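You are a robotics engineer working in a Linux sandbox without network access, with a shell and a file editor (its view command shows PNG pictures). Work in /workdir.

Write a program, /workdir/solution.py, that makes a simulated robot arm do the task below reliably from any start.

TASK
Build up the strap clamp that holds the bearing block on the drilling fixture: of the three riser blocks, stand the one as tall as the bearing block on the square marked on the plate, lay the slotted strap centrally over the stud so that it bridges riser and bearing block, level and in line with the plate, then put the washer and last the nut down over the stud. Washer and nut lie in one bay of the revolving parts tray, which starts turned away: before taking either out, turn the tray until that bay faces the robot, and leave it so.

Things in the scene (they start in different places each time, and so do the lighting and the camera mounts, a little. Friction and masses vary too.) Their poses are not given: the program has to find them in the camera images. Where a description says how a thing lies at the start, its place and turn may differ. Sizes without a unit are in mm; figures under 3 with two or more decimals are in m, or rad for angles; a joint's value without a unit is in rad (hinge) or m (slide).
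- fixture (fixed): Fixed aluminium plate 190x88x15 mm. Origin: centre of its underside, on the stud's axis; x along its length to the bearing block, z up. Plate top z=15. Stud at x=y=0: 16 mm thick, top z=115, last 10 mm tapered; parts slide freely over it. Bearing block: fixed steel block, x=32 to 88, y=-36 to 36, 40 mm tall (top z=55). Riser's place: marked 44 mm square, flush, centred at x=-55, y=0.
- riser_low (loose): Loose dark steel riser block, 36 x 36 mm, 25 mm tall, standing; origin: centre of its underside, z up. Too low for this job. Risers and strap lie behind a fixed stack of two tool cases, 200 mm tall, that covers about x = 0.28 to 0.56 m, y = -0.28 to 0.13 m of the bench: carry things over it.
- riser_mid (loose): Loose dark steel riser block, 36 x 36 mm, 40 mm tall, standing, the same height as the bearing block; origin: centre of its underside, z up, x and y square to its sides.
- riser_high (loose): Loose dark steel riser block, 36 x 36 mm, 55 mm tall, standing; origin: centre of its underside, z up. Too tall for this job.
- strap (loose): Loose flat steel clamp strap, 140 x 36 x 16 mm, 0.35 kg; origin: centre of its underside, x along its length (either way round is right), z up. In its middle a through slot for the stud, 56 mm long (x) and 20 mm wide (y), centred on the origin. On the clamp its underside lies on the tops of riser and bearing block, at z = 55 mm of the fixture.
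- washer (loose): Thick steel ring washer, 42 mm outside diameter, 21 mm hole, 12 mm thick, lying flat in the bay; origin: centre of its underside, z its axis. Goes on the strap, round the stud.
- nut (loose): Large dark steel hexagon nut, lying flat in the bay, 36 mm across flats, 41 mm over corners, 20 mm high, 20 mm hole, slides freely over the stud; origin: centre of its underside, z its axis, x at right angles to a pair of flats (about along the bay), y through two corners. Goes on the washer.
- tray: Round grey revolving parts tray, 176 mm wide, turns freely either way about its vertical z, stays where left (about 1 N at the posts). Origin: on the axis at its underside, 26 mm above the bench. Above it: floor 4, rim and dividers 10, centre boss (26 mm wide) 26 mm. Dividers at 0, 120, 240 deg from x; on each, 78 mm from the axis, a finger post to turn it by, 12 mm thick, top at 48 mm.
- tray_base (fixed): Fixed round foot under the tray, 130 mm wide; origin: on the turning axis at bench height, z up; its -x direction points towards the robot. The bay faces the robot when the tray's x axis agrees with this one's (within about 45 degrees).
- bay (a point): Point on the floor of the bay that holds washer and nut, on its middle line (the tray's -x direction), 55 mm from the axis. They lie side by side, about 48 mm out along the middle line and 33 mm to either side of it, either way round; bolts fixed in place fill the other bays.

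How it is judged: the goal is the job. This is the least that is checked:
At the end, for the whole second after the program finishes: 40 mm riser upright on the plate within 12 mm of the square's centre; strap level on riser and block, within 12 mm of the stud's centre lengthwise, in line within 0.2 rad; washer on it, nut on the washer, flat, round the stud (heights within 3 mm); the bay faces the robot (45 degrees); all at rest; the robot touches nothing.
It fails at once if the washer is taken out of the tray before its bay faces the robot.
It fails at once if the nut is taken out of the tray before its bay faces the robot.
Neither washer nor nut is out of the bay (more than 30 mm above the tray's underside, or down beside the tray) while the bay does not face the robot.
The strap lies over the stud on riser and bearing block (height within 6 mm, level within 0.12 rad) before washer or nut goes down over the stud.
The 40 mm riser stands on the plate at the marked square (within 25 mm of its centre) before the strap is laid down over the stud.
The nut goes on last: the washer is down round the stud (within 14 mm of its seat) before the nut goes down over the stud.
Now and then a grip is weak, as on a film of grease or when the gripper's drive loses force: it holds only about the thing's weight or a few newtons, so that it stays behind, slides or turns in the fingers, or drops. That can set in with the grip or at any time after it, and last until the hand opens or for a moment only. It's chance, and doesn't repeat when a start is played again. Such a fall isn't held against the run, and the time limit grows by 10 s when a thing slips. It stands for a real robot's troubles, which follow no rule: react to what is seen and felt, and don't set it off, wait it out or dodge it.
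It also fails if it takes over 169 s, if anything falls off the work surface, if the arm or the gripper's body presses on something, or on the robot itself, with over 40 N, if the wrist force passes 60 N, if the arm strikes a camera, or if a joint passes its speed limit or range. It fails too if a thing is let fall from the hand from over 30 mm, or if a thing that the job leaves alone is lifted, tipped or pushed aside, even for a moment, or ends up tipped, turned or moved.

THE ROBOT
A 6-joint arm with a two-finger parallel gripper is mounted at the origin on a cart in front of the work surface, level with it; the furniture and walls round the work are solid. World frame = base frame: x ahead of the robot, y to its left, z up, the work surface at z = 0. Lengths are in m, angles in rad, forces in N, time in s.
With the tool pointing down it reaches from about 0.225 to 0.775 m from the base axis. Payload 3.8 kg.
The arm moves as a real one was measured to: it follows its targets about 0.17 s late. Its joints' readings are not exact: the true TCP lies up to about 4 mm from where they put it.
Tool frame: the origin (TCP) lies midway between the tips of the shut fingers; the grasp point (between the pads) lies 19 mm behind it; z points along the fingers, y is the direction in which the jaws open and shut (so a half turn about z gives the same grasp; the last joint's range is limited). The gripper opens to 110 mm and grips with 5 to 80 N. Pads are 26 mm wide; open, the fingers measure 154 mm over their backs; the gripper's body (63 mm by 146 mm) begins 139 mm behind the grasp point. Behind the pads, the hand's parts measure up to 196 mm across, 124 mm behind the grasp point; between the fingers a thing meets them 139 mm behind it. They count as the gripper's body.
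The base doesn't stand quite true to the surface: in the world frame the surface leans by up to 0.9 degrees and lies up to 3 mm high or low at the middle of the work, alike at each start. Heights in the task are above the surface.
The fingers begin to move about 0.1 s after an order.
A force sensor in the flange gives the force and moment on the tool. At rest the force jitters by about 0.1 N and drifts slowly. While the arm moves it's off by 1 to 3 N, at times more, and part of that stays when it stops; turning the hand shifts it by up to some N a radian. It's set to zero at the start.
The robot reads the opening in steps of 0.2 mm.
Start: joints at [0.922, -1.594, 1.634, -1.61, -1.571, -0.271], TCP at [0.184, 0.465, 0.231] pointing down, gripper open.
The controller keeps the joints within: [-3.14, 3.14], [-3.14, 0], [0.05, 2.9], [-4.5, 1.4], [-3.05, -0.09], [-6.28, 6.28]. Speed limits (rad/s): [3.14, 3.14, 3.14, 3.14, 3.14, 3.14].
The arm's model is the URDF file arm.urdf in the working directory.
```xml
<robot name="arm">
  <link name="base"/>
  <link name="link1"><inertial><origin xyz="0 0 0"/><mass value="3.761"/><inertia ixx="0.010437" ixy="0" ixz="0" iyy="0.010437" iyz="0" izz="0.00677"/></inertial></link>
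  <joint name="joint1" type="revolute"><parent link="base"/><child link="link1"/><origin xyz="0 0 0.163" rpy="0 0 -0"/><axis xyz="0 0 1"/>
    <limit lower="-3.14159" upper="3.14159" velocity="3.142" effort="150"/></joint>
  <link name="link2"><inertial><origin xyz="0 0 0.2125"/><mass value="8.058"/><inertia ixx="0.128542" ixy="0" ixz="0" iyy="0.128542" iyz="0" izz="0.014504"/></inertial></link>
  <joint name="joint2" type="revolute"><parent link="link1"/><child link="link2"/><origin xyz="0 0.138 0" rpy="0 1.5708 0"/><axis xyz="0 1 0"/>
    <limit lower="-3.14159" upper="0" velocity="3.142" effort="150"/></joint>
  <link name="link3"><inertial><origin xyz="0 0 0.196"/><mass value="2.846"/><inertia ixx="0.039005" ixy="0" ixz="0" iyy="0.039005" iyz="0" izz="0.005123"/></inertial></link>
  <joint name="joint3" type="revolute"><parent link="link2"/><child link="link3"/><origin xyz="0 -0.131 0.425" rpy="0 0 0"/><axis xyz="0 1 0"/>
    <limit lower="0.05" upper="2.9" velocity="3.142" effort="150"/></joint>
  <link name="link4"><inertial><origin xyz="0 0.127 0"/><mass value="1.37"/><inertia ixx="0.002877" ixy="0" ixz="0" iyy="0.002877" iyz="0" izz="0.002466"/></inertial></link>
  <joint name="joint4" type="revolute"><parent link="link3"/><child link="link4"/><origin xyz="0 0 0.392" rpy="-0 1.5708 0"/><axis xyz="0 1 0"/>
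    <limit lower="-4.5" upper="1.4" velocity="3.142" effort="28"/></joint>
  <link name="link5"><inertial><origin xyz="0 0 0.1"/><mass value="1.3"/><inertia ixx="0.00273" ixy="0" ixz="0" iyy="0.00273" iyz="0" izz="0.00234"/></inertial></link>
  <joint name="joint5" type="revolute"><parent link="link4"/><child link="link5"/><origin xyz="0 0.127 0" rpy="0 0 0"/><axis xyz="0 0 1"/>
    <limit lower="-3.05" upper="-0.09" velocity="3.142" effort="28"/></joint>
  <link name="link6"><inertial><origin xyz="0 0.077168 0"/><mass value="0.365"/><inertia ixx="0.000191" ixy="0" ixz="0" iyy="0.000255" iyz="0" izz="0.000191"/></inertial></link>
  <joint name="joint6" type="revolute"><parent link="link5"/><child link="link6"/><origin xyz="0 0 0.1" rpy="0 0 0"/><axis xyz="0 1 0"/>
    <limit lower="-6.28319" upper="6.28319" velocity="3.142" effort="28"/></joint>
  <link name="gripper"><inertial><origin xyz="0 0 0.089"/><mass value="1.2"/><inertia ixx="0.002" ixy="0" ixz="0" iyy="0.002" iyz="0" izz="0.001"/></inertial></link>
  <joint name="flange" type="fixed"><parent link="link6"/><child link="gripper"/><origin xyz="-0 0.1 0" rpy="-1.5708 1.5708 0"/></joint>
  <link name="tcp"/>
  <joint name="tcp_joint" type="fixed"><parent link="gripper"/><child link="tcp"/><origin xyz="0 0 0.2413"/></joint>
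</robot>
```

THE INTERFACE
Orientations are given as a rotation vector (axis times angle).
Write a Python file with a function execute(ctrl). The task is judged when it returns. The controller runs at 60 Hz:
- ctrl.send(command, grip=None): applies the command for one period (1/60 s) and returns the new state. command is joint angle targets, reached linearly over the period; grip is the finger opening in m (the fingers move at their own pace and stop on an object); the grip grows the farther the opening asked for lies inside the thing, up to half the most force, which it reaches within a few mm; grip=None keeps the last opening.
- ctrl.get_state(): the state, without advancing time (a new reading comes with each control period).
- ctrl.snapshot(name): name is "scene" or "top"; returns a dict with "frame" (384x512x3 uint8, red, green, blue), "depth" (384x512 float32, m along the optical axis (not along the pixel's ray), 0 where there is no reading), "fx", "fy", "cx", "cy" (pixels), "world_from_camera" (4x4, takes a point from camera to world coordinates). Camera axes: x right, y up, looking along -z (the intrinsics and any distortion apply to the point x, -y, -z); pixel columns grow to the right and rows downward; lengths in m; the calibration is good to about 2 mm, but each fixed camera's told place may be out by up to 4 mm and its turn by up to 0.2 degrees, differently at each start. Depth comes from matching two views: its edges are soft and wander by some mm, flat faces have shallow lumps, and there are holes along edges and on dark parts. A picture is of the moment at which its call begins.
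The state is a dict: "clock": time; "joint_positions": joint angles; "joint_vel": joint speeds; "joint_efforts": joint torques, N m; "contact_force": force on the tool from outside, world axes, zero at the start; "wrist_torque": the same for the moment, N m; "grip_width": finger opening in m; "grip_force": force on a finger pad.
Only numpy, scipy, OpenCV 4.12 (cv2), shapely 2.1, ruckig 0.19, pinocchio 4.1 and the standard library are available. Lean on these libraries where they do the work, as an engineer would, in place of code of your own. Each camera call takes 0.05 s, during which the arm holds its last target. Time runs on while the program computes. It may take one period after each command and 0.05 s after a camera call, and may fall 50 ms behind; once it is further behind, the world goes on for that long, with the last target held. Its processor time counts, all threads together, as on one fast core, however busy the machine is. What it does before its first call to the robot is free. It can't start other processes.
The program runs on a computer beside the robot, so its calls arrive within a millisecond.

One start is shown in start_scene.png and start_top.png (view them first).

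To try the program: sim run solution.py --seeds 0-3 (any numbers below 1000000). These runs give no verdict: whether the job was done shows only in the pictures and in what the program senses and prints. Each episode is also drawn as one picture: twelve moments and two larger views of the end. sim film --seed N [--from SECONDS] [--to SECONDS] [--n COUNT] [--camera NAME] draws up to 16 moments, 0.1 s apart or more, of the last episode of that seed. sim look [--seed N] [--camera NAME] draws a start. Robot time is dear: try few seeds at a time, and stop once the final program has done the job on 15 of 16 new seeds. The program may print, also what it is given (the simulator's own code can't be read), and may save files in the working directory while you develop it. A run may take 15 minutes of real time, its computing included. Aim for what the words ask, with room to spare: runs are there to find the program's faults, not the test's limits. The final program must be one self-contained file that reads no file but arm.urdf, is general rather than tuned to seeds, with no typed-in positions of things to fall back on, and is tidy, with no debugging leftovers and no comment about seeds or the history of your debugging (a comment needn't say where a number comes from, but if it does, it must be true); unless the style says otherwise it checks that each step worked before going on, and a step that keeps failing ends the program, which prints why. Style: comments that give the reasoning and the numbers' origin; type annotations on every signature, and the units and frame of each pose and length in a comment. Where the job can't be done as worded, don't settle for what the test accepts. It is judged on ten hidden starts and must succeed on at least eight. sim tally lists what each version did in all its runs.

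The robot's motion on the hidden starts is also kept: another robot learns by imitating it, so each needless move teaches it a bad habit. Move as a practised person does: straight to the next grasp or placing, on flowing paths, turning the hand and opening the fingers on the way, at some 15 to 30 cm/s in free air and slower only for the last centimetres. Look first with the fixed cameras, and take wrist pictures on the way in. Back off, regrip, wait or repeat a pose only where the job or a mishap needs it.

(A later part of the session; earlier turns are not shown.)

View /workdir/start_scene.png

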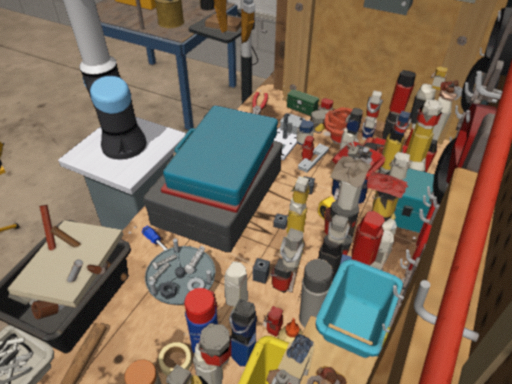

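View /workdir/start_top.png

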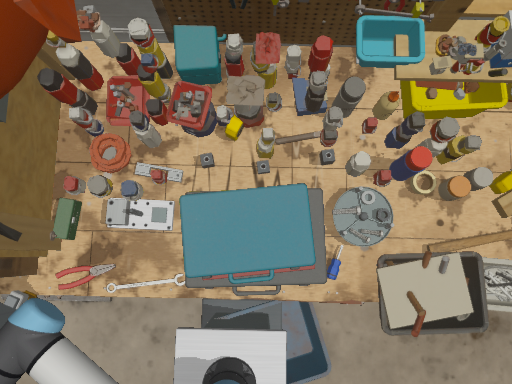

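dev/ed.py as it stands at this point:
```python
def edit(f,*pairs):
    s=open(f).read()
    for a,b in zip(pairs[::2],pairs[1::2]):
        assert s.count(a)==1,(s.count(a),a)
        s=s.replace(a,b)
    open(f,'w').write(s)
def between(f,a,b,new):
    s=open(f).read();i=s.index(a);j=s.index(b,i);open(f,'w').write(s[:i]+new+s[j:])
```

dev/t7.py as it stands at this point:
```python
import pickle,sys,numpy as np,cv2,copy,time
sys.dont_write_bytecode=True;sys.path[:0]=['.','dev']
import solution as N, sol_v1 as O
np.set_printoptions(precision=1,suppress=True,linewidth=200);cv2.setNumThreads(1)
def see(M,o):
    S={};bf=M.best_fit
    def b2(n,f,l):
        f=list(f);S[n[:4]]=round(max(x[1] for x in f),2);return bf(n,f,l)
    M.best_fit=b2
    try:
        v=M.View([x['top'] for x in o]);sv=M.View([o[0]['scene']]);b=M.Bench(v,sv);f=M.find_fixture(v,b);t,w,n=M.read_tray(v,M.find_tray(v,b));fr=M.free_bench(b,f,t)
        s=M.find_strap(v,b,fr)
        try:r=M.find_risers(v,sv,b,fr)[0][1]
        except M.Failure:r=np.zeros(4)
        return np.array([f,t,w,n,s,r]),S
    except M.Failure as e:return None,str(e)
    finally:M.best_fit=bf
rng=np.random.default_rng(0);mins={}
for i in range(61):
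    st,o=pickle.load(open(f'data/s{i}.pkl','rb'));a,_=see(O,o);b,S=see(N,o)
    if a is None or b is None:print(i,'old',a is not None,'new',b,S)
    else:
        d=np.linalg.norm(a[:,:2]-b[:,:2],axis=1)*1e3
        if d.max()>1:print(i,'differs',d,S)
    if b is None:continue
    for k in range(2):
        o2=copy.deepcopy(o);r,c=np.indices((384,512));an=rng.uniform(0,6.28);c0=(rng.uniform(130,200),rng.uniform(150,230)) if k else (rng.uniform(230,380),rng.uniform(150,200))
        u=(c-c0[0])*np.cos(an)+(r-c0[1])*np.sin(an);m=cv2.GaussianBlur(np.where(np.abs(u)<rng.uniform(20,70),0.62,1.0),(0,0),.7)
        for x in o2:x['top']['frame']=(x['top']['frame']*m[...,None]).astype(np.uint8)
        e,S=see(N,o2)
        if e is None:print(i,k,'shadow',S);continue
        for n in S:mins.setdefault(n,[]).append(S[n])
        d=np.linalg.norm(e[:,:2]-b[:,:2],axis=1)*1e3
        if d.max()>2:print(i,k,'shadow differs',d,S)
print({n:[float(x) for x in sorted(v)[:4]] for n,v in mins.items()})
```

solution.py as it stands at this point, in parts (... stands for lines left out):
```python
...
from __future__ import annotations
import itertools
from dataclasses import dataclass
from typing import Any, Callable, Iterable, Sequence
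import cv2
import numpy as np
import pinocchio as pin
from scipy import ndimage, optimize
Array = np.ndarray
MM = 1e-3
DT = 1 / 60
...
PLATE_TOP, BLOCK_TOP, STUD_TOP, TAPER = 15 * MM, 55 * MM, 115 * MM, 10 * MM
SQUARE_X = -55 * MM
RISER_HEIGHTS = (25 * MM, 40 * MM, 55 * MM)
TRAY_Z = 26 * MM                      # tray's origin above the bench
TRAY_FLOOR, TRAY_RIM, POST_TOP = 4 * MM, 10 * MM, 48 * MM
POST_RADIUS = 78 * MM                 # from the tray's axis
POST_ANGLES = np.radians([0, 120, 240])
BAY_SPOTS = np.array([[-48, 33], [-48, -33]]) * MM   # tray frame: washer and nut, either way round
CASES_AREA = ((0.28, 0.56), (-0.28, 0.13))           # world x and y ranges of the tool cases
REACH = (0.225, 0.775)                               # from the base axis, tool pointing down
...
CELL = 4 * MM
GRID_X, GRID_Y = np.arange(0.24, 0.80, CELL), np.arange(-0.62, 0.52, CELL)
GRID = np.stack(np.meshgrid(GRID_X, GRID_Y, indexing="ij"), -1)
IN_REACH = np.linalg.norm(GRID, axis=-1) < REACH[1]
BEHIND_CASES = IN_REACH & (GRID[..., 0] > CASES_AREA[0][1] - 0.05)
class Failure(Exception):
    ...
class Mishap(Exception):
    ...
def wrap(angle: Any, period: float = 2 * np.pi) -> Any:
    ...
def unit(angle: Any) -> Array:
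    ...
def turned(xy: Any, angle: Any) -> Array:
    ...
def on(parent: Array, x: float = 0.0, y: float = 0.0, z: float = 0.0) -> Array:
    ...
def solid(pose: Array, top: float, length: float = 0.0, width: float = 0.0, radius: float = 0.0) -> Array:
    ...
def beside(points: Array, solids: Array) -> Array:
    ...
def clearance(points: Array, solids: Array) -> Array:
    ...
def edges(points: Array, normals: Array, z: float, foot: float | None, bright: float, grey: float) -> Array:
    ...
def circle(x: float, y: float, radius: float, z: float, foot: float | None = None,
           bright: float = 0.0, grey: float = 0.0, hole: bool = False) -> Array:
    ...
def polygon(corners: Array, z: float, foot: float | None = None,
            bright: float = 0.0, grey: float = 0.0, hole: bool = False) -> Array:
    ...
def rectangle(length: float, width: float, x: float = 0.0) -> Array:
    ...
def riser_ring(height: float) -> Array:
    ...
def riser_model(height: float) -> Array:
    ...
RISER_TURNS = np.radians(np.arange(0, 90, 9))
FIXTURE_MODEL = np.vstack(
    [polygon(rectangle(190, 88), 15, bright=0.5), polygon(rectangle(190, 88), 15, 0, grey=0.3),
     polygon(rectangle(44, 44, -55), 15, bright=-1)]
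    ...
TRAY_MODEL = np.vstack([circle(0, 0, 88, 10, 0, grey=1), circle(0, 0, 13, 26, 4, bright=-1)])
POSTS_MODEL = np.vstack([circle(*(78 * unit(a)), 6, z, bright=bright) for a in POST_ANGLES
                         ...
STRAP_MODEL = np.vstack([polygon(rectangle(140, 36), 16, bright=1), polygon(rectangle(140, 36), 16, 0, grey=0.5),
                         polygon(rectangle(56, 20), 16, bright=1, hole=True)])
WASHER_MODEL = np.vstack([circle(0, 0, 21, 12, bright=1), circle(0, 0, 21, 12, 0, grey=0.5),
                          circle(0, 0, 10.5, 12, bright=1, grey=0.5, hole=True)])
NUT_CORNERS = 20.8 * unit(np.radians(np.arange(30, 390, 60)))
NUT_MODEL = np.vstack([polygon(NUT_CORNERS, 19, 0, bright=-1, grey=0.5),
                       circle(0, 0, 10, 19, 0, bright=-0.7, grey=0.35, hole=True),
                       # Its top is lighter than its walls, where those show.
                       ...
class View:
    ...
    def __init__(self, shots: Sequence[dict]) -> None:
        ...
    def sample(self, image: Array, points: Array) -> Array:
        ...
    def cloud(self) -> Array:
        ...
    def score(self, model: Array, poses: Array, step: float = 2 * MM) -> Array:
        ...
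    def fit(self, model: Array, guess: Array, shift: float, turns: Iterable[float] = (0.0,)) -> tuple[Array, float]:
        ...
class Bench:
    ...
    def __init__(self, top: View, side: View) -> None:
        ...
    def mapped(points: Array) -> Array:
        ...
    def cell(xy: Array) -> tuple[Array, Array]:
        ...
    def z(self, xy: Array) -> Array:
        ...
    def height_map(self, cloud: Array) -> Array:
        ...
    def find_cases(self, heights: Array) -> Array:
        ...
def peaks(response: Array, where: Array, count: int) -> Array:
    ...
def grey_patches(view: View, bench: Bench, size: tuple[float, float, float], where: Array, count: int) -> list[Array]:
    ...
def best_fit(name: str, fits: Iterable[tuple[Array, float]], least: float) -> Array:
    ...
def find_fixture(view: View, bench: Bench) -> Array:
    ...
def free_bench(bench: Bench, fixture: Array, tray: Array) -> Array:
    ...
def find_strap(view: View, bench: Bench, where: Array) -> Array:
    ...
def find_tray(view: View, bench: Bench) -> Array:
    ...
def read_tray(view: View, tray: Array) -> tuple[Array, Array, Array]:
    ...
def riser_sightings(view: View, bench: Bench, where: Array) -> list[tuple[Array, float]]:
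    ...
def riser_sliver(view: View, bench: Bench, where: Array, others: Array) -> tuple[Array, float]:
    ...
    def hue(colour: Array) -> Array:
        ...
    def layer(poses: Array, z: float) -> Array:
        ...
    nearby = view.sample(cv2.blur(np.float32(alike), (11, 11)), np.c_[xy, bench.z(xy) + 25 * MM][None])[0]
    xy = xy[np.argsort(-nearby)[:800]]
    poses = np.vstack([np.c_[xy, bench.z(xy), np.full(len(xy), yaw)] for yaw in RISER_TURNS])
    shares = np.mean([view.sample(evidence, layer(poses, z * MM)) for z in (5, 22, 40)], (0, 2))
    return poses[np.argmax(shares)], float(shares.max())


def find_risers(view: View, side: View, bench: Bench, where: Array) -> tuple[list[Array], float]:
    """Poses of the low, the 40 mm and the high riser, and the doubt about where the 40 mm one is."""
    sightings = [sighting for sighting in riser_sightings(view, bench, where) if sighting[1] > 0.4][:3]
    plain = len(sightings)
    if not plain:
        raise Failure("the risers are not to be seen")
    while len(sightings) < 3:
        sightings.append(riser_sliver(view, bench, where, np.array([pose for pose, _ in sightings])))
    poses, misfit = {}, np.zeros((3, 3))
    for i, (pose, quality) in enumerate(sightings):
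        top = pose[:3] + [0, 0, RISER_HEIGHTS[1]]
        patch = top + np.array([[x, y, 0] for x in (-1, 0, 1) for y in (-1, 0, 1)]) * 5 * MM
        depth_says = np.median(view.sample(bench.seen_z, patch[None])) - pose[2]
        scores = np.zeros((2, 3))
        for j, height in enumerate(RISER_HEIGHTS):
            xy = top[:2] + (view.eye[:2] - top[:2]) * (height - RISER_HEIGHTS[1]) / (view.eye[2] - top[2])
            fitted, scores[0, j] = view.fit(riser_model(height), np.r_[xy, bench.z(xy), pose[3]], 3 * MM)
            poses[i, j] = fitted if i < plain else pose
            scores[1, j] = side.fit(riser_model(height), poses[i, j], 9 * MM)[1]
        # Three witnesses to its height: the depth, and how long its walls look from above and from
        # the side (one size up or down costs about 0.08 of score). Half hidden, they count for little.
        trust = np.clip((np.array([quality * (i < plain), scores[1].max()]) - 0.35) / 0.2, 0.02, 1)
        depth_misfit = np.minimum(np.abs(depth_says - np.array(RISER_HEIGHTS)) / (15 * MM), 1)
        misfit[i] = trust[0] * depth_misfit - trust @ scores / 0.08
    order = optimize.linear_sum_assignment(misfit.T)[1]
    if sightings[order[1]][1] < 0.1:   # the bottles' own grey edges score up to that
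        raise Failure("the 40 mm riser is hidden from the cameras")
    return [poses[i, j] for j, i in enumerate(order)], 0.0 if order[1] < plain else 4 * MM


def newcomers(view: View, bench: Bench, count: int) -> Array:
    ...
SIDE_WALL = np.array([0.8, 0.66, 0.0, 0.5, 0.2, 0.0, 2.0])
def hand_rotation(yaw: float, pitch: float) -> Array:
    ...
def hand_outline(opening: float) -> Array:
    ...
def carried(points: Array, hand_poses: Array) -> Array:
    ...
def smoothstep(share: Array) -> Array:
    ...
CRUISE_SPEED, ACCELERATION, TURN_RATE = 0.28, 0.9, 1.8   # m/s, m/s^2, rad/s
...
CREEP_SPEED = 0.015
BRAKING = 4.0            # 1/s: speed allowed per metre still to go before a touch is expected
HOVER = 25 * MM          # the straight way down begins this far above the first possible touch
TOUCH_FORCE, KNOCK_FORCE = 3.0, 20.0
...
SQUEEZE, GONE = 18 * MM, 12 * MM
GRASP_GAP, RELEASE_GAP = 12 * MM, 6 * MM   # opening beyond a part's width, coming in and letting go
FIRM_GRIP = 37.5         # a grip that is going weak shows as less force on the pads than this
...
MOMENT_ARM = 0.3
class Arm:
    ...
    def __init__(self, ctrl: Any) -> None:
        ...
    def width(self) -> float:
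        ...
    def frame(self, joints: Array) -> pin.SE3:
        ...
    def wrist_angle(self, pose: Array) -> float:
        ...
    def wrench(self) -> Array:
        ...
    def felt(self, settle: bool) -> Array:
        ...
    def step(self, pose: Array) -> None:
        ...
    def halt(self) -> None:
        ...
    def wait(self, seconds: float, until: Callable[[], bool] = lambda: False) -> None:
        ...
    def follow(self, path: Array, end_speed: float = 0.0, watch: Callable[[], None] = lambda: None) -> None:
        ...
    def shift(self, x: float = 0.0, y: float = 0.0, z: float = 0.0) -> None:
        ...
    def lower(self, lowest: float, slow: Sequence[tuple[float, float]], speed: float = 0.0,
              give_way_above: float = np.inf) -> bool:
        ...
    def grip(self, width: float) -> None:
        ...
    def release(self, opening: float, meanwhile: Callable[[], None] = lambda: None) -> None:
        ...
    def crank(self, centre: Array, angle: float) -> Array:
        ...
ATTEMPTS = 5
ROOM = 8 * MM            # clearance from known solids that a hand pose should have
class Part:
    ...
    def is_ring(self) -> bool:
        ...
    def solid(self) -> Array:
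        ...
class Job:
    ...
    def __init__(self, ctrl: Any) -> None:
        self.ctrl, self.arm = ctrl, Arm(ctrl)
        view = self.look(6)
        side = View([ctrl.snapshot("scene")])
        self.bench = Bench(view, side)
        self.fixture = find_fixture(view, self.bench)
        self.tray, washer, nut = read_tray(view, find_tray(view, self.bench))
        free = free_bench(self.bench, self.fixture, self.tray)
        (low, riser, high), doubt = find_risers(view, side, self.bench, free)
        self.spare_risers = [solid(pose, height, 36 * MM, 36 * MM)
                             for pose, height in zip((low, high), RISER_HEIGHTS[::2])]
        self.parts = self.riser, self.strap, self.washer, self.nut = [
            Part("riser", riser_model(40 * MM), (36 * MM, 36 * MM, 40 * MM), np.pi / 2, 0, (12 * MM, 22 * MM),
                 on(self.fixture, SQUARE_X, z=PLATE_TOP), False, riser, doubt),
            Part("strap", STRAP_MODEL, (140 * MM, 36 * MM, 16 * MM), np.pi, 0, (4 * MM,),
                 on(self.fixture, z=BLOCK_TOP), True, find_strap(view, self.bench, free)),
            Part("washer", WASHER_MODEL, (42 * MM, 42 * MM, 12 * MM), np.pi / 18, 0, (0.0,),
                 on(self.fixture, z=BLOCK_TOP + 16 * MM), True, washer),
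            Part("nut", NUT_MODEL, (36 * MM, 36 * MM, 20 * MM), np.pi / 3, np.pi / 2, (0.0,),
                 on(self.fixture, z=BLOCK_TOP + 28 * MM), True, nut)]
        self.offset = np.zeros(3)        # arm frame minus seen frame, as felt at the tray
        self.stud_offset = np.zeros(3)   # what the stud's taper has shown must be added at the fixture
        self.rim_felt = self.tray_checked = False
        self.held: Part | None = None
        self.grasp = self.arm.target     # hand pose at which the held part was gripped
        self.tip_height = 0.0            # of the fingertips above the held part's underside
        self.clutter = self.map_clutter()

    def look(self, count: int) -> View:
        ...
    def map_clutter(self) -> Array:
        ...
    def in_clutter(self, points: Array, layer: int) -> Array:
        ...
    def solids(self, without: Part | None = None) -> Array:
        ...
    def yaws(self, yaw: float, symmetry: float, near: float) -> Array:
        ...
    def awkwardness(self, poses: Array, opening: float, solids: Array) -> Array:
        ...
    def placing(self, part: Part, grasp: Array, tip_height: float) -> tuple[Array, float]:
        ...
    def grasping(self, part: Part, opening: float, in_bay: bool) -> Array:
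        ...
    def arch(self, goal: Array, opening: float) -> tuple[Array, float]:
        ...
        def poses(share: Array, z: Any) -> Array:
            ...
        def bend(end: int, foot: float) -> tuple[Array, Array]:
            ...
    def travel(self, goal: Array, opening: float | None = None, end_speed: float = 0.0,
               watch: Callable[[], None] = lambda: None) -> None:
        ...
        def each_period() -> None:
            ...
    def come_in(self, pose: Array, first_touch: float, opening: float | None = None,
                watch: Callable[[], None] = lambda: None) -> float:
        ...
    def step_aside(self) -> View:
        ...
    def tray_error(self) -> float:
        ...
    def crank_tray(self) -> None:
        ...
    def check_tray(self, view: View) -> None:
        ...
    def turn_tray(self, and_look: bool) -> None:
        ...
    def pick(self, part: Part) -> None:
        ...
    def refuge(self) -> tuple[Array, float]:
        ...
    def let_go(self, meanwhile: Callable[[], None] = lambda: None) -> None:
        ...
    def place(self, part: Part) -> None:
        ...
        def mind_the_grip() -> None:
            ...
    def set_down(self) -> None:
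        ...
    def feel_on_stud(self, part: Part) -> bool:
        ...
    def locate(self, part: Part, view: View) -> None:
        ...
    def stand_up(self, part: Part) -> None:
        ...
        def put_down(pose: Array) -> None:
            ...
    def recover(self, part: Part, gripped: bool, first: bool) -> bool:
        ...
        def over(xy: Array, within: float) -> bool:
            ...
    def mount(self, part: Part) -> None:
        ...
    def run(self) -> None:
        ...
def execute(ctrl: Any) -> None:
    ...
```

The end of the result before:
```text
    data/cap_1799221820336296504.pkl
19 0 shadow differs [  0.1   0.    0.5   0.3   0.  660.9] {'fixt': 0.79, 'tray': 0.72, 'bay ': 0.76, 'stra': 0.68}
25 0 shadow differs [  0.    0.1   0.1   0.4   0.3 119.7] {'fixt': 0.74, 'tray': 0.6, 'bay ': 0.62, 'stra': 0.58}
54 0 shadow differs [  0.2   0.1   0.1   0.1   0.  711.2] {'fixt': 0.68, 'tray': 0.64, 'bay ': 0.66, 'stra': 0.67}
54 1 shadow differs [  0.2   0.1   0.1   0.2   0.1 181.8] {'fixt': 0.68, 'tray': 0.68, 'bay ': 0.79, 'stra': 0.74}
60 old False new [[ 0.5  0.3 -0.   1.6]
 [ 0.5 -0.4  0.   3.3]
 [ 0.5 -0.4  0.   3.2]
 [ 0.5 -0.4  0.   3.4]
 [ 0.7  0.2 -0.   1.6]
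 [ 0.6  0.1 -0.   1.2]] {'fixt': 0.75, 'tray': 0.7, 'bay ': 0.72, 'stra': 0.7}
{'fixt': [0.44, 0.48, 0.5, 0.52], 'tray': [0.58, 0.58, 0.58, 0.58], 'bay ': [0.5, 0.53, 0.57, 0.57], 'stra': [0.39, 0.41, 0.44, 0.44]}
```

```bash
cd /workdir; sed -e 's/^    order = optimize.linear_sum_assignment(misfit.T)\[1\]/&; LOG.append((plain,np.array([[s,*p[:2]] for p,s in sightings]),misfit.copy(),order,WW[-3:]))/' -e 's/^        misfit\[i\] = .*/&; WW.append((round(depth_says*1e3),scores.round(2).tolist()))/' -e 's/^MM = 1e-3/&; LOG=[]; WW=[]/' solution.py > dev/sol_d.py
sed -e 's/import solution as N/import sol_d as N/' -e "s/print(i,k,'shadow differs',d,S)/print(i,k,'shadow differs',*N.LOG[-1],'base',*base,sep='\\\\n')/" -e 's/    if b is None:continue/&\n    base=N.LOG[-1]/' -e 's/precision=1/precision=2/' dev/t7.py > dev/t8.py; OMP_NUM_THREADS=1 python3 dev/t8.py
```

```text
19
0
shadow differs
2
[[ 0.64  0.65 -0.25]
 [ 0.53  0.6  -0.3 ]
 [ 0.08  0.72 -0.27]]
[[ -9.85 -13.37 -15.44]
 [ -6.84  -5.05  -4.4 ]
 [ -0.06  -0.05  -0.05]]
[1 2 0]
[(57, [[0.53, 0.64, 0.66], [0.33, 0.51, 0.59]]), (23, [[0.62, 0.53, 0.47], [0.09, 0.06, 0.09]]), (87, [[0.17, 0.15, 0.12], [0.14, 0.13, 0.16]])]
base
2
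[[ 0.72  0.65 -0.25]
 [ 0.6   0.6  -0.3 ]
 [ 0.35  0.66 -0.08]]
[[-10.75 -14.39 -16.39]
 [ -8.58  -6.57  -5.75]
 [ -0.11  -0.15  -0.08]]
[1 2 0]
[(57, [[0.61, 0.72, 0.74], [0.33, 0.51, 0.58]]), (24, [[0.69, 0.6, 0.54], [0.09, 0.06, 0.09]]), (44, [[0.37, 0.39, 0.32], [0.17, 0.22, 0.07]])]
25
0
shadow differs
2
[[ 0.6   0.65 -0.25]
 [ 0.55  0.64 -0.15]
 [ 0.78  0.66  0.06]]
[[-16.06  -9.61  -7.02]
 [ -9.22 -12.87 -14.44]
 [ -0.06  -0.04  -0.06]]
[0 2 1]
[(22, [[0.67, 0.6, 0.52], [0.63, 0.25, 0.13]]), (48, [[0.5, 0.55, 0.59], [0.32, 0.52, 0.6]]), (15, [[0.14, 0.13, 0.17], [0.16, 0.13, 0.15]])]
base
3
[[ 0.58  0.65 -0.25]
 [ 0.55  0.64 -0.15]
 [ 0.44  0.66 -0.06]]
[[-15.89  -9.43  -6.87]
 [ -9.15 -12.9  -14.48]
 [ -1.72  -2.19  -2.06]]
[0 2 1]
[(22, [[0.66, 0.58, 0.5], [0.63, 0.25, 0.13]]), (47, [[0.49, 0.55, 0.6], [0.32, 0.52, 0.6]]), (49, [[0.39, 0.44, 0.4], [0.01, 0.1, 0.14]])]
54
0
shadow differs
2
[[ 0.51  0.62 -0.25]
 [ 0.49  0.65 -0.16]
 [ 0.06  0.6  -0.44]]
[[-12.67  -9.55  -6.93]
 [ -6.1   -9.44 -11.77]
 [ -0.    -0.01  -0.01]]
[0 2 1]
[(26, [[0.54, 0.51, 0.48], [0.57, 0.4, 0.23]]), (56, [[0.47, 0.49, 0.53], [0.21, 0.46, 0.57]]), (90, [[0.04, 0.05, 0.04], [0.05, 0.09, 0.06]])]
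base
3
[[ 0.6   0.62 -0.25]
 [ 0.56  0.65 -0.16]
 [ 0.47  0.71 -0.06]]
[[-14.9  -11.52  -8.82]
 [ -8.29 -11.8  -14.59]
 [ -5.4   -5.76  -4.73]]
[0 2 1]
[(26, [[0.62, 0.6, 0.56], [0.57, 0.4, 0.23]]), (56, [[0.53, 0.56, 0.6], [0.22, 0.46, 0.57]]), (57, [[0.45, 0.47, 0.47], [0.42, 0.45, 0.21]])]
54
1
shadow differs
2
[[ 0.61  0.62 -0.25]
 [ 0.58  0.65 -0.16]
 [ 0.43  0.6   0.08]]
[[-15.14 -11.77  -9.06]
 [ -8.47 -12.02 -14.81]
 [ -0.07  -0.06  -0.05]]
[0 2 1]
[(26, [[0.64, 0.61, 0.58], [0.57, 0.4, 0.23]]), (56, [[0.54, 0.58, 0.62], [0.21, 0.46, 0.57]]), (14, [[0.24, 0.24, 0.2], [0.11, 0.09, 0.08]])]
base
3
[[ 0.6   0.62 -0.25]
 [ 0.56  0.65 -0.16]
 [ 0.47  0.71 -0.06]]
[[-14.9  -11.52  -8.82]
 [ -8.29 -11.8  -14.59]
 [ -5.4   -5.76  -4.73]]
[0 2 1]
[(26, [[0.62, 0.6, 0.56], [0.57, 0.4, 0.23]]), (56, [[0.53, 0.56, 0.6], [0.22, 0.46, 0.57]]), (57, [[0.45, 0.47, 0.47], [0.42, 0.45, 0.21]])]
60 old False new [[ 0.47  0.28 -0.    1.56]
 [ 0.49 -0.42  0.03  3.28]
 [ 0.54 -0.44  0.03  3.2 ]
 [ 0.53 -0.38  0.03  3.44]
 [ 0.67  0.23 -0.    1.64]
 [ 0.61  0.13 -0.    1.2 ]] {'fixt': 0.75, 'tray': 0.7, 'bay ': 0.72, 'stra': 0.7}
{'fixt': [0.44, 0.48, 0.5, 0.52], 'tray': [0.58, 0.58, 0.58, 0.58], 'bay ': [0.5, 0.53, 0.57, 0.57], 'stra': [0.39, 0.41, 0.44, 0.44]}
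```

```bash
cd /workdir; python3 - <<'E'
import sys;sys.path.insert(0,'dev')
from ed import *
edit('solution.py','''        (low, riser, high), doubt = find_risers(view, side, self.bench, free)
''','''        strap = find_strap(view, self.bench, free)
        (low, riser, high), doubt = find_risers(view, side, self.bench, free, strap)
''','True, find_strap(view, self.bench, free)),','True, strap),',
'bench: Bench, where: Array) -> tuple[list[Array], float]:','bench: Bench, free: Array, strap: Array) -> tuple[list[Array], float]:',
'''    sightings = [sighting for sighting in riser_sightings(view, bench, where) if sighting[1] > 0.4][:3]
''','''    # In shadow the strap looks as dark as a riser.
    where = free & (beside(GRID, solid(strap, 0, 0.140, 0.036)[None])[..., 0] > 25 * MM)
    sightings = [sighting for sighting in riser_sightings(view, bench, where) if sighting[1] > 0.35][:3]
''','''    if sightings[order[1]][1] < 0.1:   # the''','''    quality = sightings[order[1]][1]
    if quality < 0.1:   # the''','0.0 if order[1] < plain else 4 * MM','0.0 if order[1] < plain and quality > 0.5 else 4 * MM')
edit('dev/t7.py','M.find_risers(v,sv,b,fr)[0][1]','M.find_risers(*((v,sv,b,fr,s) if M is N else (v,sv,b,fr)))[0][1]',"    if b is None:continue\n","    if b is None:continue\n    mins.setdefault('gap',[]).append(round(N.beside(b[5],N.solid(b[4],0,.14,.036)[None])[0],3))\n")
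E
OMP_NUM_THREADS=1 python3 dev/t7.py; awk 'length>120{print FILENAME": "FNR": "$0}' solution.py; sed -n '/^# ---.* the job/,$p' solution.py
```

```text
19 differs [0.  0.  0.  0.  0.  1.7] {'fixt': 0.77, 'tray': 0.73, 'bay ': 0.84, 'stra': 0.65}
54 0 shadow differs [  0.2   0.1   0.1   0.1   0.  711.2] {'fixt': 0.68, 'tray': 0.64, 'bay ': 0.66, 'stra': 0.67}
54 1 shadow differs [0.2 0.1 0.1 0.2 0.1 3.8] {'fixt': 0.68, 'tray': 0.68, 'bay ': 0.79, 'stra': 0.74}
60 old False new [[ 0.5  0.3 -0.   1.6]
 [ 0.5 -0.4  0.   3.3]
 [ 0.5 -0.4  0.   3.2]
 [ 0.5 -0.4  0.   3.4]
 [ 0.7  0.2 -0.   1.6]
 [ 0.6  0.1 -0.   1.2]] {'fixt': 0.75, 'tray': 0.7, 'bay ': 0.72, 'stra': 0.7}
{'gap': [0.047, 0.051, 0.053, 0.056], 'fixt': [0.44, 0.48, 0.5, 0.52], 'tray': [0.58, 0.58, 0.58, 0.58], 'bay ': [0.5, 0.53, 0.57, 0.57], 'stra': [0.39, 0.41, 0.44, 0.44]}
# ---------------------------------------------------------------- the job
ATTEMPTS = 5
ROOM = 8 * MM            # clearance from known solids that a hand pose should have


@dataclass(eq=False)
class Part:
    """A loose part of the clamp. Lengths in m, poses in the seen frame."""

    name: str
    model: Array
    size: tuple[float, float, float]   # length, width (between the pads), height
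    symmetry: float                    # yaw step after which it is gripped alike
    across: float                      # hand yaw, relative to the part's, that puts the pads on its sides
    tip_heights: tuple[float, ...]     # of the fingertips above its underside, best first
    seat: Array                        # pose on the finished clamp
    on_stud: bool
    pose: Array                        # where it lies, or last lay
    doubt: float = 0.0                 # how much further off that may be than when plainly seen
    tumbled: bool = False              # it lies on its side or upside down

    @property
    def is_ring(self) -> bool:
        return self.symmetry < np.pi / 2

    def solid(self) -> Array:
        """The room it takes up where it lies (seen frame)."""
        length, width, height = self.size
        return solid(self.pose, height, radius=21 * MM) if self.is_ring else solid(self.pose, height, length, width)


class Job:
    """What is known about the scene, and the steps of the job."""

    def __init__(self, ctrl: Any) -> None:
        self.ctrl, self.arm = ctrl, Arm(ctrl)
        view = self.look(6)
        side = View([ctrl.snapshot("scene")])
        self.bench = Bench(view, side)
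        self.fixture = find_fixture(view, self.bench)
        self.tray, washer, nut = read_tray(view, find_tray(view, self.bench))
        free = free_bench(self.bench, self.fixture, self.tray)
        strap = find_strap(view, self.bench, free)
        (low, riser, high), doubt = find_risers(view, side, self.bench, free, strap)
        self.spare_risers = [solid(pose, height, 36 * MM, 36 * MM)
                             for pose, height in zip((low, high), RISER_HEIGHTS[::2])]
        self.parts = self.riser, self.strap, self.washer, self.nut = [
            Part("riser", riser_model(40 * MM), (36 * MM, 36 * MM, 40 * MM), np.pi / 2, 0, (12 * MM, 22 * MM),
                 on(self.fixture, SQUARE_X, z=PLATE_TOP), False, riser, doubt),
            Part("strap", STRAP_MODEL, (140 * MM, 36 * MM, 16 * MM), np.pi, 0, (4 * MM,),
                 on(self.fixture, z=BLOCK_TOP), True, strap),
            Part("washer", WASHER_MODEL, (42 * MM, 42 * MM, 12 * MM), np.pi / 18, 0, (0.0,),
                 on(self.fixture, z=BLOCK_TOP + 16 * MM), True, washer),
            Part("nut", NUT_MODEL, (36 * MM, 36 * MM, 20 * MM), np.pi / 3, np.pi / 2, (0.0,),
                 on(self.fixture, z=BLOCK_TOP + 28 * MM), True, nut)]
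        self.offset = np.zeros(3)        # arm frame minus seen frame, as felt at the tray
        self.stud_offset = np.zeros(3)   # what the stud's taper has shown must be added at the fixture
        self.rim_felt = self.tray_checked = False
        self.held: Part | None = None
        self.grasp = self.arm.target     # hand pose at which the held part was gripped
        self.tip_height = 0.0            # of the fingertips above the held part's underside
        self.clutter = self.map_clutter()

    def look(self, count: int) -> View:
        return View([self.ctrl.snapshot("top") for _ in range(count)])

    # ------------------------------------------------------------ planning

    def map_clutter(self) -> Array:
        """Heights, on the grid, of all that is not part of the job: grown by 4 mm, and by 16 mm."""
        heights = np.where(self.bench.heights > 20 * MM, self.bench.heights, 0)
        known = np.array([*self.spare_risers, self.riser.solid(), self.strap.solid(), *self.bench.cases,
                          solid(self.tray, 0, radius=78 * MM)])
        heights[beside(GRID, known).min(-1) < 14 * MM] = 0   # with their blurred edges
        heights[beside(GRID, solid(self.fixture, 0, 0.190, 0.088)[None])[..., 0] < 0] = 0
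        return np.array([ndimage.maximum_filter(heights, size) for size in (3, 9)])

    def in_clutter(self, points: Array, layer: int) -> Array:
        """How many of each set of points (..., n, 3; arm frame) lie under that layer of the clutter map."""
        return np.sum(points[..., 2] < self.clutter[layer][Bench.cell(points[..., :2] - self.offset[:2])], -1)

    def solids(self, without: Part | None = None) -> Array:
        """What the hand must keep clear of, arm frame. The first three are wall and cases."""
        fixture, tray = self.fixture, self.tray
        rows = [SIDE_WALL, *self.bench.cases, *self.spare_risers,
                solid(fixture, PLATE_TOP, 0.190, 0.088), solid(fixture, STUD_TOP, radius=8 * MM),
                solid(on(fixture, 60 * MM), BLOCK_TOP, 56 * MM, 72 * MM),
                solid(tray, TRAY_FLOOR, radius=88 * MM), solid(tray, 26 * MM, radius=13 * MM),
                *(solid(on(tray, *POST_RADIUS * unit(a)), POST_TOP, radius=6 * MM) for a in POST_ANGLES),
                *(part.solid() for part in self.parts if part is not without)]
        return np.array(rows) + np.r_[self.offset[:2], 0, 0, 0, 0, self.offset[2]]

    def yaws(self, yaw: float, symmetry: float, near: float) -> Array:
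        """All hand yaws equivalent to `yaw`, within half a turn of `near`."""
        return near + wrap(yaw - near + np.arange(0, 2 * np.pi - 1e-6, symmetry))

    def awkwardness(self, poses: Array, opening: float, solids: Array) -> Array:
        """Cost of each hand pose for want of room or reach; 1 is worth a radian of turning."""
        points = carried(hand_outline(opening), poses)
        room = clearance(points, solids[solids[:, 6] > poses[:, 2].min()])
        # Parts may lie right in among the clutter, so it cannot always be avoided: its cost is capped.
        in_clutter = sum(weight * self.in_clutter(points, layer) for layer, weight in enumerate((1, 0.3)))
        wrist = np.array([self.arm.wrist_angle(pose) for pose in poses])
        reach = np.linalg.norm(carried(np.array([[0, 0, -0.34]]), poses)[:, 0, :2], axis=1)
        return ((np.maximum(ROOM - room, 0) + 5 * np.maximum(2 * MM - room, 0)) / MM + 8 * in_clutter / (in_clutter + 2)
                + 100 * ((np.abs(wrist) > 5.7) | (reach > REACH[1])))

    def placing(self, part: Part, grasp: Array, tip_height: float) -> tuple[Array, float]:
        """Best hand pose for seating a part that is gripped at the hand pose `grasp`, and its cost."""
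        seat = part.seat[:3] + self.offset + self.stud_offset + [0, 0, tip_height]
        unturned = grasp[3] + np.arctan2(seat[1], seat[0]) - np.arctan2(grasp[1], grasp[0])
        yaws = self.yaws(*((unturned, np.pi / 9) if part.is_ring else (part.seat[3], part.symmetry)), unturned)
        poses = np.array([np.r_[seat, yaw, grasp[4]] for yaw in yaws])
        solids = self.solids(part)
        cost = self.awkwardness(poses, part.size[1] + RELEASE_GAP, solids[:3] if part.on_stud else solids)
        cost += np.abs(yaws - unturned)
        return poses[np.argmin(cost)], cost.min()

    def grasping(self, part: Part, opening: float, in_bay: bool) -> Array:
        """Best hand pose for gripping a part, with a view to seating it too."""
        arm, base = self.arm, part.pose[:3] + self.offset
        yaws = self.yaws(part.pose[3] + part.across, part.symmetry, arm.target[3])
        # In the tray there is no room for the fingers beside a part: they stay above the rim.
        tips = (TRAY_RIM - TRAY_FLOOR,) if in_bay else part.tip_heights
        # A lean keeps the hand off the tool cases. Rings are gripped too near the tips for that.
        pitches = (0.0,) if part.is_ring else np.radians([0, -8, 8, -16, 16, -24, 24])
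        options = list(itertools.product(tips, yaws, pitches))
        poses = np.array([np.r_[base + [0, 0, tip], yaw, pitch] for tip, yaw, pitch in options])
        cost = self.awkwardness(poses, opening, self.solids(part))
        cost += 10 * np.abs(poses[:, 4]) + 200 * (poses[:, 2] - base[2])   # an upright, deep grip is the surest
        cost += np.abs([arm.wrist_angle(pose) - arm.joints[5] for pose in poses])
        if in_bay:
            # With the jaws along the bay the inner finger comes down on a divider, and neither
            # can get behind a wall or onto the bolts.
            cost += 30 * np.abs(wrap(poses[:, 3] - self.tray[3] - np.pi / 2, np.pi))
        best = np.argsort(cost)[:1 if part.is_ring else 8]
        return poses[min(best, key=lambda i: cost[i] + self.placing(part, poses[i], options[i][0])[1])]

    def arch(self, goal: Array, opening: float) -> tuple[Array, float]:
        """Hand poses up, across and down to `goal`, as low and as round as there is room for,
        and the z up to which they rise straight."""
        start, outline, hang = self.arm.target, hand_outline(opening), 0.0
        if self.held:
            edge, hang = turned(self.held.model[::4, :2], -self.held.across), self.tip_height
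            outline = np.vstack([outline, np.c_[edge, np.full(len(edge), -hang)] @ hand_rotation(0, start[4])])
        solids = self.solids(self.held)
        across = np.linalg.norm(goal[:2] - start[:2]) + 1e-9

        def poses(share: Array, z: Any) -> Array:
            return np.c_[start[:2] + np.outer(share, goal[:2] - start[:2]), z + 0 * share,
                         start[3:] + np.outer(smoothstep(share), goal[3:] - start[3:])]

        def bend(end: int, foot: float) -> tuple[Array, Array]:
            """Shares of the way and heights of the widest clear bend at the start (0) or the end (1)."""
            t = np.linspace(0, 1, 41)
            for width in (0.25, 0.15, 0.1, 0.06, 0.035, 0.02):
                share, z = np.abs(end - t ** 2 * min(width / across, 0.5)), cruise - (cruise - foot) * (1 - t) ** 2
                points = carried(outline, poses(share[::5], z[::5]))
                room = clearance(points, solids)
                in_clutter = self.in_clutter(points, 0)
                if room.min() >= min(room[0] - MM, 20 * MM) and in_clutter.max() <= in_clutter[0]:
                    break
            return share, z

        neighbours = solids[3:][beside(start, solids[3:]) < 50 * MM]
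        foot = max([start[2], *(neighbours[:, 6] + hang + 8 * MM)])
        level = carried(outline, poses(np.linspace(0, 1, 24), 0.0))
        # Each point's height on the level stretch, if that lay at z = 0, against what lies under it.
        under = np.max(np.where(beside(level, solids[1:]) < 20 * MM, solids[1:, 6], 0), -1)
        under = np.maximum(under, self.clutter[1][Bench.cell(level[..., :2])])
        cruise = max(max(np.max(under - level[..., 2]), goal[2]) + 25 * MM, foot + 25 * MM * (foot > start[2]))
        (up, up_z), (down, down_z) = bend(0, foot), bend(1, goal[2])
        share = np.r_[np.zeros(15), up, np.linspace(up[-1], down[-1], 40), down[::-1]]
        return poses(share, np.r_[np.linspace(start[2], foot, 15), up_z, np.full(40, cruise), down_z[::-1]]), foot

    # ------------------------------------------------------------ moves

    def travel(self, goal: Array, opening: float | None = None, end_speed: float = 0.0,
               watch: Callable[[], None] = lambda: None) -> None:
        """Go to the hand pose in one arch; an empty hand takes up `opening` on the way."""
        path, foot = self.arch(goal, max(self.arm.width, opening or 0.0))

        def each_period() -> None:
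            if opening is not None and self.arm.position[2] > foot - 5 * MM:
                self.arm.opening = opening
            watch()

        self.arm.follow(path, end_speed, each_period)

    def come_in(self, pose: Array, first_touch: float, opening: float | None = None,
                watch: Callable[[], None] = lambda: None) -> float:
        """Travel to above the hand pose, still sinking on arrival; returns that speed."""
        arm, speed = self.arm, CREEP_SPEED + BRAKING * HOVER
        if np.linalg.norm(pose[:2] - arm.target[:2]) < 2 * MM and np.allclose(pose[3:], arm.target[3:], atol=0.01):
            if opening is not None:   # already over the spot, after a mishap
                arm.release(opening)
                arm.shift(z=max(pose[2] + 2 * MM - arm.target[2], 0))
                arm.wait(0.15)
                arm.rest = arm.wrench()
            return 0.0
        self.travel(np.r_[pose[:2], first_touch + HOVER, pose[3:]], opening, speed, watch)
        return speed

    def step_aside(self) -> View:
        """Draw the arm back towards its base, out of the top camera's way, and look."""
        arm = self.arm
        self.travel(np.r_[0.28 * arm.target[:2] / np.linalg.norm(arm.target[:2]), 0.23, arm.target[3], 0.0])
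        arm.wait(0.2)
        return self.look(6)

    # ------------------------------------------------------------ the tray

    def tray_error(self) -> float:
        """The turn that would make the bay face the robot's base."""
        return wrap(np.arctan2(self.tray[1], self.tray[0]) - self.tray[3])

    def crank_tray(self) -> None:
        """Pinch the handiest post and lead it round, which also sets the offset between the frames."""
        arm, opening = self.arm, 38 * MM   # wide, as the two frames are not yet tied together
        centre = self.tray[:3] + self.offset
        z = centre[2] + 32 * MM            # above all that lies in the tray
        error, options = self.tray_error(), []
        for post, turn in itertools.product(self.tray[3] + POST_ANGLES, (error, error - np.copysign(2 * np.pi, error))):
            # The jaws close along the post's circle: that way the tray just turns to suit them.
            sweep = np.linspace(0, turn, 10)
            for yaw in self.yaws(post, np.pi, arm.target[3]):
                arc = np.c_[centre[:2] + POST_RADIUS * unit(post + sweep), z + 0 * sweep, yaw + sweep, 0 * sweep]
                cost = (self.awkwardness(arc, opening, self.solids()[:3]).max() + 3 * abs(turn)
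                        + abs(arm.wrist_angle(arc[0]) - arm.joints[5]))
                options.append((cost, arc[0], turn))
        _, pose, turn = min(options, key=lambda option: option[0])
        if arm.lower(z, [(z, -np.inf)], self.come_in(pose, centre[2] + POST_TOP, opening)):
            raise Mishap("the fingers landed on something beside the post")
        arm.grip(12 * MM)
        track = arm.crank(centre[:2], turn)
        arm.release(22 * MM)
        self.tray[3] += turn
        fit = optimize.least_squares(lambda c: np.linalg.norm(track - c[:2], axis=1) - c[2],
                                     np.r_[centre[:2], POST_RADIUS])
        # A short or uneven arc (the post slid in the fingers) says too little about the axis.
        if abs(turn) > 1 and np.std(fit.fun) < 0.5 * MM:
            self.offset[:2] = fit.x[:2] - self.tray[:2]

    def check_tray(self, view: View) -> None:
        """See how the tray now stands (45 degrees off is the most allowed), and where its rings lie."""
        self.tray, self.washer.pose, self.nut.pose = read_tray(view, self.tray)
        print(f"tray: the bay is {abs(np.degrees(self.tray_error())):.0f} degrees from facing the robot")
        self.tray_checked = abs(self.tray_error()) < np.radians(20)

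    def turn_tray(self, and_look: bool) -> None:
        """Turn the bay to the robot. Without `and_look` the camera's check is left for later."""
        for _ in range(ATTEMPTS):
            try:
                self.crank_tray()
                if not and_look:
                    return
            except Mishap as mishap:
                print(f"tray: {mishap}")
                self.arm.release(38 * MM)
            self.check_tray(self.step_aside())
            if self.tray_checked:
                return
        raise Failure("the tray's bay could not be turned to the robot")

    # ------------------------------------------------------------ the parts

    def pick(self, part: Part) -> None:
        """Go to the part and grip it."""
        arm, (_, width, height) = self.arm, part.size
        opening = width + GRASP_GAP + 2 * part.doubt
        in_bay = np.linalg.norm(part.pose[:2] - self.tray[:2]) < 88 * MM and part.is_ring
        pose = self.grasping(part, opening, in_bay)
        z, base = pose[2], part.pose[2] + self.offset[2]
        speed = self.come_in(pose, base + height, opening)
        if part.is_ring and not (in_bay and self.rim_felt):
            # The washer stands only 6 mm above the rim, about the error in the heights. So the
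            # fingertips feel for the rim (or for whatever a dropped ring lies on).
            if not arm.lower(z - 9 * MM, [(z + 5 * MM, -np.inf)], speed) or arm.position[2] > z + 8 * MM:
                raise Mishap("the fingertips did not touch down where they should")
            error = arm.position[2] + 0.6 * MM - z   # they give by that much before the touch is felt
            if in_bay:
                self.offset[2], self.rim_felt = self.offset[2] + error, True
            self.tip_height = z - base + 0.4 * MM
            arm.step(np.r_[pose[:2], z + error + 0.4 * MM, pose[3:]])
            arm.wait(0.05)
        else:
            z += (0.4 if part is self.washer else 2) * MM * in_bay   # just clear of the rim
            # A finger may land on a part whose place is in doubt.
            past_top = [(base + height + 4 * MM, base + height - 4 * MM)] if part.doubt else []
            if arm.lower(z, past_top + [(z + 2 * MM, -np.inf)], speed):
                if arm.position[2] > base + height - 4 * MM:
                    raise Mishap("the fingers landed on something")
                arm.shift(z=1 * MM)
            self.tip_height = arm.target[2] - base
        arm.grip(width)
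        self.held, self.grasp = part, arm.target.copy()

    def refuge(self) -> tuple[Array, float]:
        """The nearest place to put the held part down (hand pose), and how far off it is.

        That is where it came from, or the upper tool case's lid.
        """
        hand, lid = self.arm.target, self.solids()[2]
        inset = lid[3:5] - self.held.size[0] / 2 - 15 * MM
        xy = lid[:2] + turned(np.clip(turned(hand[:2] - lid[:2], -lid[2]), -inset, inset), lid[2])
        places = [self.grasp, np.r_[xy, lid[6] + self.tip_height, hand[3:]]]
        ways = [np.linalg.norm(p[:2] - hand[:2]) + abs(p[2] - hand[2]) * (2 if p[2] > hand[2] else 0.5) for p in places]
        return places[np.argmin(ways)], min(ways)

    def let_go(self, meanwhile: Callable[[], None] = lambda: None) -> None:
        """Release the held part, and note where it was left."""
        arm, part = self.arm, self.held
        part.pose = np.r_[arm.target[:3] - self.offset - [0, 0, self.tip_height], arm.target[3] - part.across]
        self.held = None
        arm.release(part.size[1] + RELEASE_GAP, meanwhile)

    def place(self, part: Part) -> None:
        """Carry the held part to its seat, feel it down and let go."""
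        arm = self.arm
        pose, _ = self.placing(part, self.grasp, self.tip_height)
        # The hand's z when the part is seated, and when its underside is level with the stud's end.
        seat, tip = pose[2], pose[2] + self.fixture[2] + STUD_TOP - part.seat[2]

        def mind_the_grip() -> None:
            to_go = np.linalg.norm(pose[:2] - arm.target[:2]) + 0.5 * abs(arm.target[2] - tip)
            if arm.weak_ticks > 5 and self.refuge()[1] < to_go:
                arm.halt()
                raise Mishap("the grip went weak")

        speed = self.come_in(pose, tip if part.on_stud else seat + 25 * MM, watch=mind_the_grip)
        slow = [(tip + 2 * MM, tip - TAPER)] * part.on_stud + [(seat + 3 * MM, -np.inf)]
        give_way_above = seat + 4 * MM if part.on_stud else np.inf
        touched = arm.lower(seat - 8 * MM, slow, speed, give_way_above)
        if part.on_stud:
            # Should the hole have missed the taper and stand on the stud's end, try round about.
            angles = np.radians([0, 180, 60, 240, 120, 300]) if part.is_ring else np.radians([90, 270])
            for aside in (radius * unit(pose[3] + angle) for radius in (6 * MM, 11 * MM) for angle in angles):
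                if arm.position[2] < tip - TAPER or arm.weak_ticks:
                    break
                arm.shift(z=3 * MM)
                arm.shift(*(pose[:2] + aside - arm.target[:2]))
                arm.wait(0.1)
                arm.rest = arm.wrench()
                touched = arm.lower(seat - 8 * MM, [(arm.target[2], tip - TAPER), slow[1]], 0.0, give_way_above)
        above = arm.position[2] - seat
        strayed = np.linalg.norm(arm.position[:2] - pose[:2])
        if above > min(tip - TAPER - seat, 28 * MM) or strayed > 14 * MM:   # too high to let go, or beside the stud
            raise Mishap("it does not go down to its seat")
        if part.on_stud and not arm.slipped:
            self.stud_offset[:2] += arm.target[:2] - pose[:2]
        # The stud keeps a ring in its place even if it has slid in the fingers.
        sure = above < 5 * MM if part.is_ring else touched and abs(above) < 4 * MM and not arm.slipped
        # The arm is now well clear of the tray: the time to look at that.
        self.let_go(lambda: self.check_tray(self.look(1)) if part is self.strap and not self.tray_checked else None)
        if not sure:
            raise Mishap("it may not be properly seated")
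        part.pose[:3] = part.seat[:3]

    def set_down(self) -> None:
        """Put the held part down at the nearest refuge, before it falls."""
        arm, part, (pose, _) = self.arm, self.held, self.refuge()
        lowest = pose[2] - (0 if pose is self.grasp else 3 * MM)   # the lid's height has not been felt
        arm.lower(lowest, [(pose[2] + 6 * MM, -np.inf)], self.come_in(pose, pose[2]))
        if arm.position[2] > pose[2] + 30 * MM:
            raise Failure(f"there is no place to put the {part.name} down")
        self.let_go()
        part.pose[2] = pose[2] - self.offset[2] - self.tip_height

    def feel_on_stud(self, part: Part) -> bool:
        """Close the fingers where a ring belongs on the stud; true if it lies there."""
        arm, width = self.arm, part.size[1]
        arm.release(width + GRASP_GAP)
        z = part.seat[2] + self.offset[2] + 5 * MM
        if arm.lower(z, [(z + 3 * MM, -np.inf)]):
            return False
        arm.grip(width)
        arm.release(width + RELEASE_GAP)
        part.pose[:3] = part.seat[:3]
        return True

    def locate(self, part: Part, view: View) -> None:
        """Find a part that was dropped or put down: where it last lay, or where something is new."""
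        others = self.solids(part)[1:] - np.r_[self.offset[:2], 0, 0, 0, 0, self.offset[2]]
        supports = others[others[:, 3] + others[:, 5] > 15 * MM]
        things = np.array([*self.spare_risers, *(other.solid() for other in self.parts if other is not part)])
        turns = np.arange(0, part.symmetry, 0.2 if part.size[0] < 0.1 else 0.1)
        places = [part.pose[:3], *newcomers(view, self.bench, 12)]
        if part.is_ring:   # too low to show well in the depth, and easily pushed along
            places += [on(part.pose, *30 * MM * unit(angle))[:3] for angle in np.radians(np.arange(0, 360, 60))]
        guesses = [part.seat] if part is self.strap else []
        for place in places:
            tops = supports[(beside(place, supports) < 5 * MM) & (supports[:, 6] < place[2] + 12 * MM), 6]
            guesses.append(np.r_[place[:2], max([self.bench.z(place[:2]), *tops]), 0.0])
        fits = []
        for guess in guesses:
            # The lids are as dark as the dark steel: there it is the colour that tells.
            model = part.model * np.r_[np.ones(6), 0.2 if guess[2] > STUD_TOP else 1, 1]
            pose, _ = view.fit(model[::3], guess, 18 * MM, turns)
            if part is self.strap:   # the depth shows its two ends rather than its middle
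                pose, _ = max((view.fit(model[::3], on(pose, x), 6 * MM) for x in np.linspace(-0.06, 0.06, 9)),
                              key=lambda fit: fit[1])
            if not np.any((beside(pose, things) < 0) & (things[:, 6] > pose[2] + 5 * MM)):
                fits.append(view.fit(model, pose, 3 * MM))
        if not fits:
            raise Failure(f"the {part.name} is lost")
        part.pose = best_fit(f"lost {part.name}", fits, 0.22 if part is self.riser else 0.3)
        part.doubt = 2 * MM
        part.tumbled = part is self.riser and view.fit(riser_ring(part.size[2]), part.pose, 3 * MM)[1] < 0.3

    def stand_up(self, part: Part) -> None:
        """Roll a tumbled riser on the case's lid, a quarter turn at a time, until its top shows.

        Rolled forwards and sideways by turns, a block shows each of its faces within five rolls.
        """
        arm, lid = self.arm, self.solids()[2]

        def put_down(pose: Array) -> None:
            arm.lower(pose[2] - 9 * MM, [(pose[2] + 9 * MM, -np.inf)], self.come_in(pose, pose[2]))
            self.let_go()
            self.locate(part, self.step_aside())

        self.pick(part)
        # Far out on the lid and at a slant to the arm, the hand has room to lean both ways.
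        first = arm.target[3] - wrap(arm.target[3] - np.pi / 4, np.pi / 2)
        put_down(np.r_[lid[0] + 50 * MM, lid[1], lid[6] + self.tip_height, first, arm.target[4]])
        for yaw in first + np.copysign(np.pi / 2, arm.joints[5]) * np.array([0, 1, 0, 1, 0]):
            if not part.tumbled:
                return
            self.tip_height = 19 * MM   # its middle, whichever way it lies
            pose = np.r_[part.pose[:3] + self.offset + [0, 0, self.tip_height],
                         yaw + wrap(part.pose[3] - yaw, np.pi / 2), -np.pi / 4]
            speed = self.come_in(pose, pose[2] + 30 * MM, part.size[2] + GRASP_GAP + 2 * part.doubt)
            if arm.lower(pose[2], [(pose[2] + 32 * MM, pose[2] + 24 * MM), (pose[2] + 4 * MM, -np.inf)], speed):
                raise Mishap("the fingers landed on something")
            arm.grip(38 * MM)
            self.held, self.grasp = part, arm.target.copy()
            put_down(np.r_[pose[:3], yaw, np.pi / 4])
        if part.tumbled:
            raise Mishap("it still does not stand upright")

    def recover(self, part: Part, gripped: bool, first: bool) -> bool:
        """After a mishap, get the hand empty and find the part; true if it lies on its seat."""
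        arm = self.arm

        def over(xy: Array, within: float) -> bool:
            return bool(np.linalg.norm(arm.target[:2] - xy) < within)

        # After a first slip right at lift-off, the part lies as it did and needs no new look.
        lifting = first and gripped and over(self.grasp[:2], 2 * MM) and arm.position[2] < self.grasp[2] + 25 * MM
        try:
            if arm.held_width is not None:
                self.set_down()
            self.held = None
            if gripped and part.is_ring and over(part.seat[:2] + self.offset[:2], 12 * MM) and self.feel_on_stud(part):
                return True
        except Mishap as mishap:
            print(f"{part.name}: {mishap}")
            if arm.held_width is not None:
                raise Failure(f"the {part.name} can be neither seated nor put down") from mishap
        self.held = None
        if lifting:
            part.doubt += 1.5 * MM
            return False
        arm.release(max(arm.width, part.size[1] + RELEASE_GAP))
        self.locate(part, self.step_aside())
        error = part.pose - part.seat
        aligned = part.is_ring or abs(wrap(error[3], part.symmetry)) < 0.1
        return bool(np.linalg.norm(error[:2]) < 6 * MM and abs(error[2]) < 8 * MM and aligned and not part.tumbled)

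    def mount(self, part: Part) -> None:
        """Bring a part to its seat, trying again after each mishap."""
        for attempt in range(ATTEMPTS):
            gripped = False
            try:
                if part.tumbled:
                    self.stand_up(part)
                self.pick(part)
                gripped = True
                self.place(part)
                break
            except Mishap as mishap:
                print(f"{part.name}: {mishap}")
                if self.recover(part, gripped, first=attempt == 0):
                    break
        else:
            raise Failure(f"the {part.name} could not be put in place in {ATTEMPTS} attempts")
        print(f"{part.name}: in place after {self.arm.state['clock']:.0f} s")

    def run(self) -> None:
        self.turn_tray(and_look=False)
        self.mount(self.riser)
        self.mount(self.strap)
        if not self.tray_checked:
            self.check_tray(self.step_aside())
        if not self.tray_checked:
            self.turn_tray(and_look=True)
        self.mount(self.washer)
        self.mount(self.nut)
        clear = self.fixture[2] + self.offset[2] + STUD_TOP + 25 * MM   # z at which the fingers touch nothing
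        self.arm.shift(z=max(clear - self.arm.target[2], 0))
        self.arm.wait(0.3)


def execute(ctrl: Any) -> None:
    cv2.setNumThreads(1)   # all threads' time counts, so more of them gain nothing
    try:
        Job(ctrl).run()
    except (Failure, Mishap) as reason:
        print(f"Stopped: {reason}")
```

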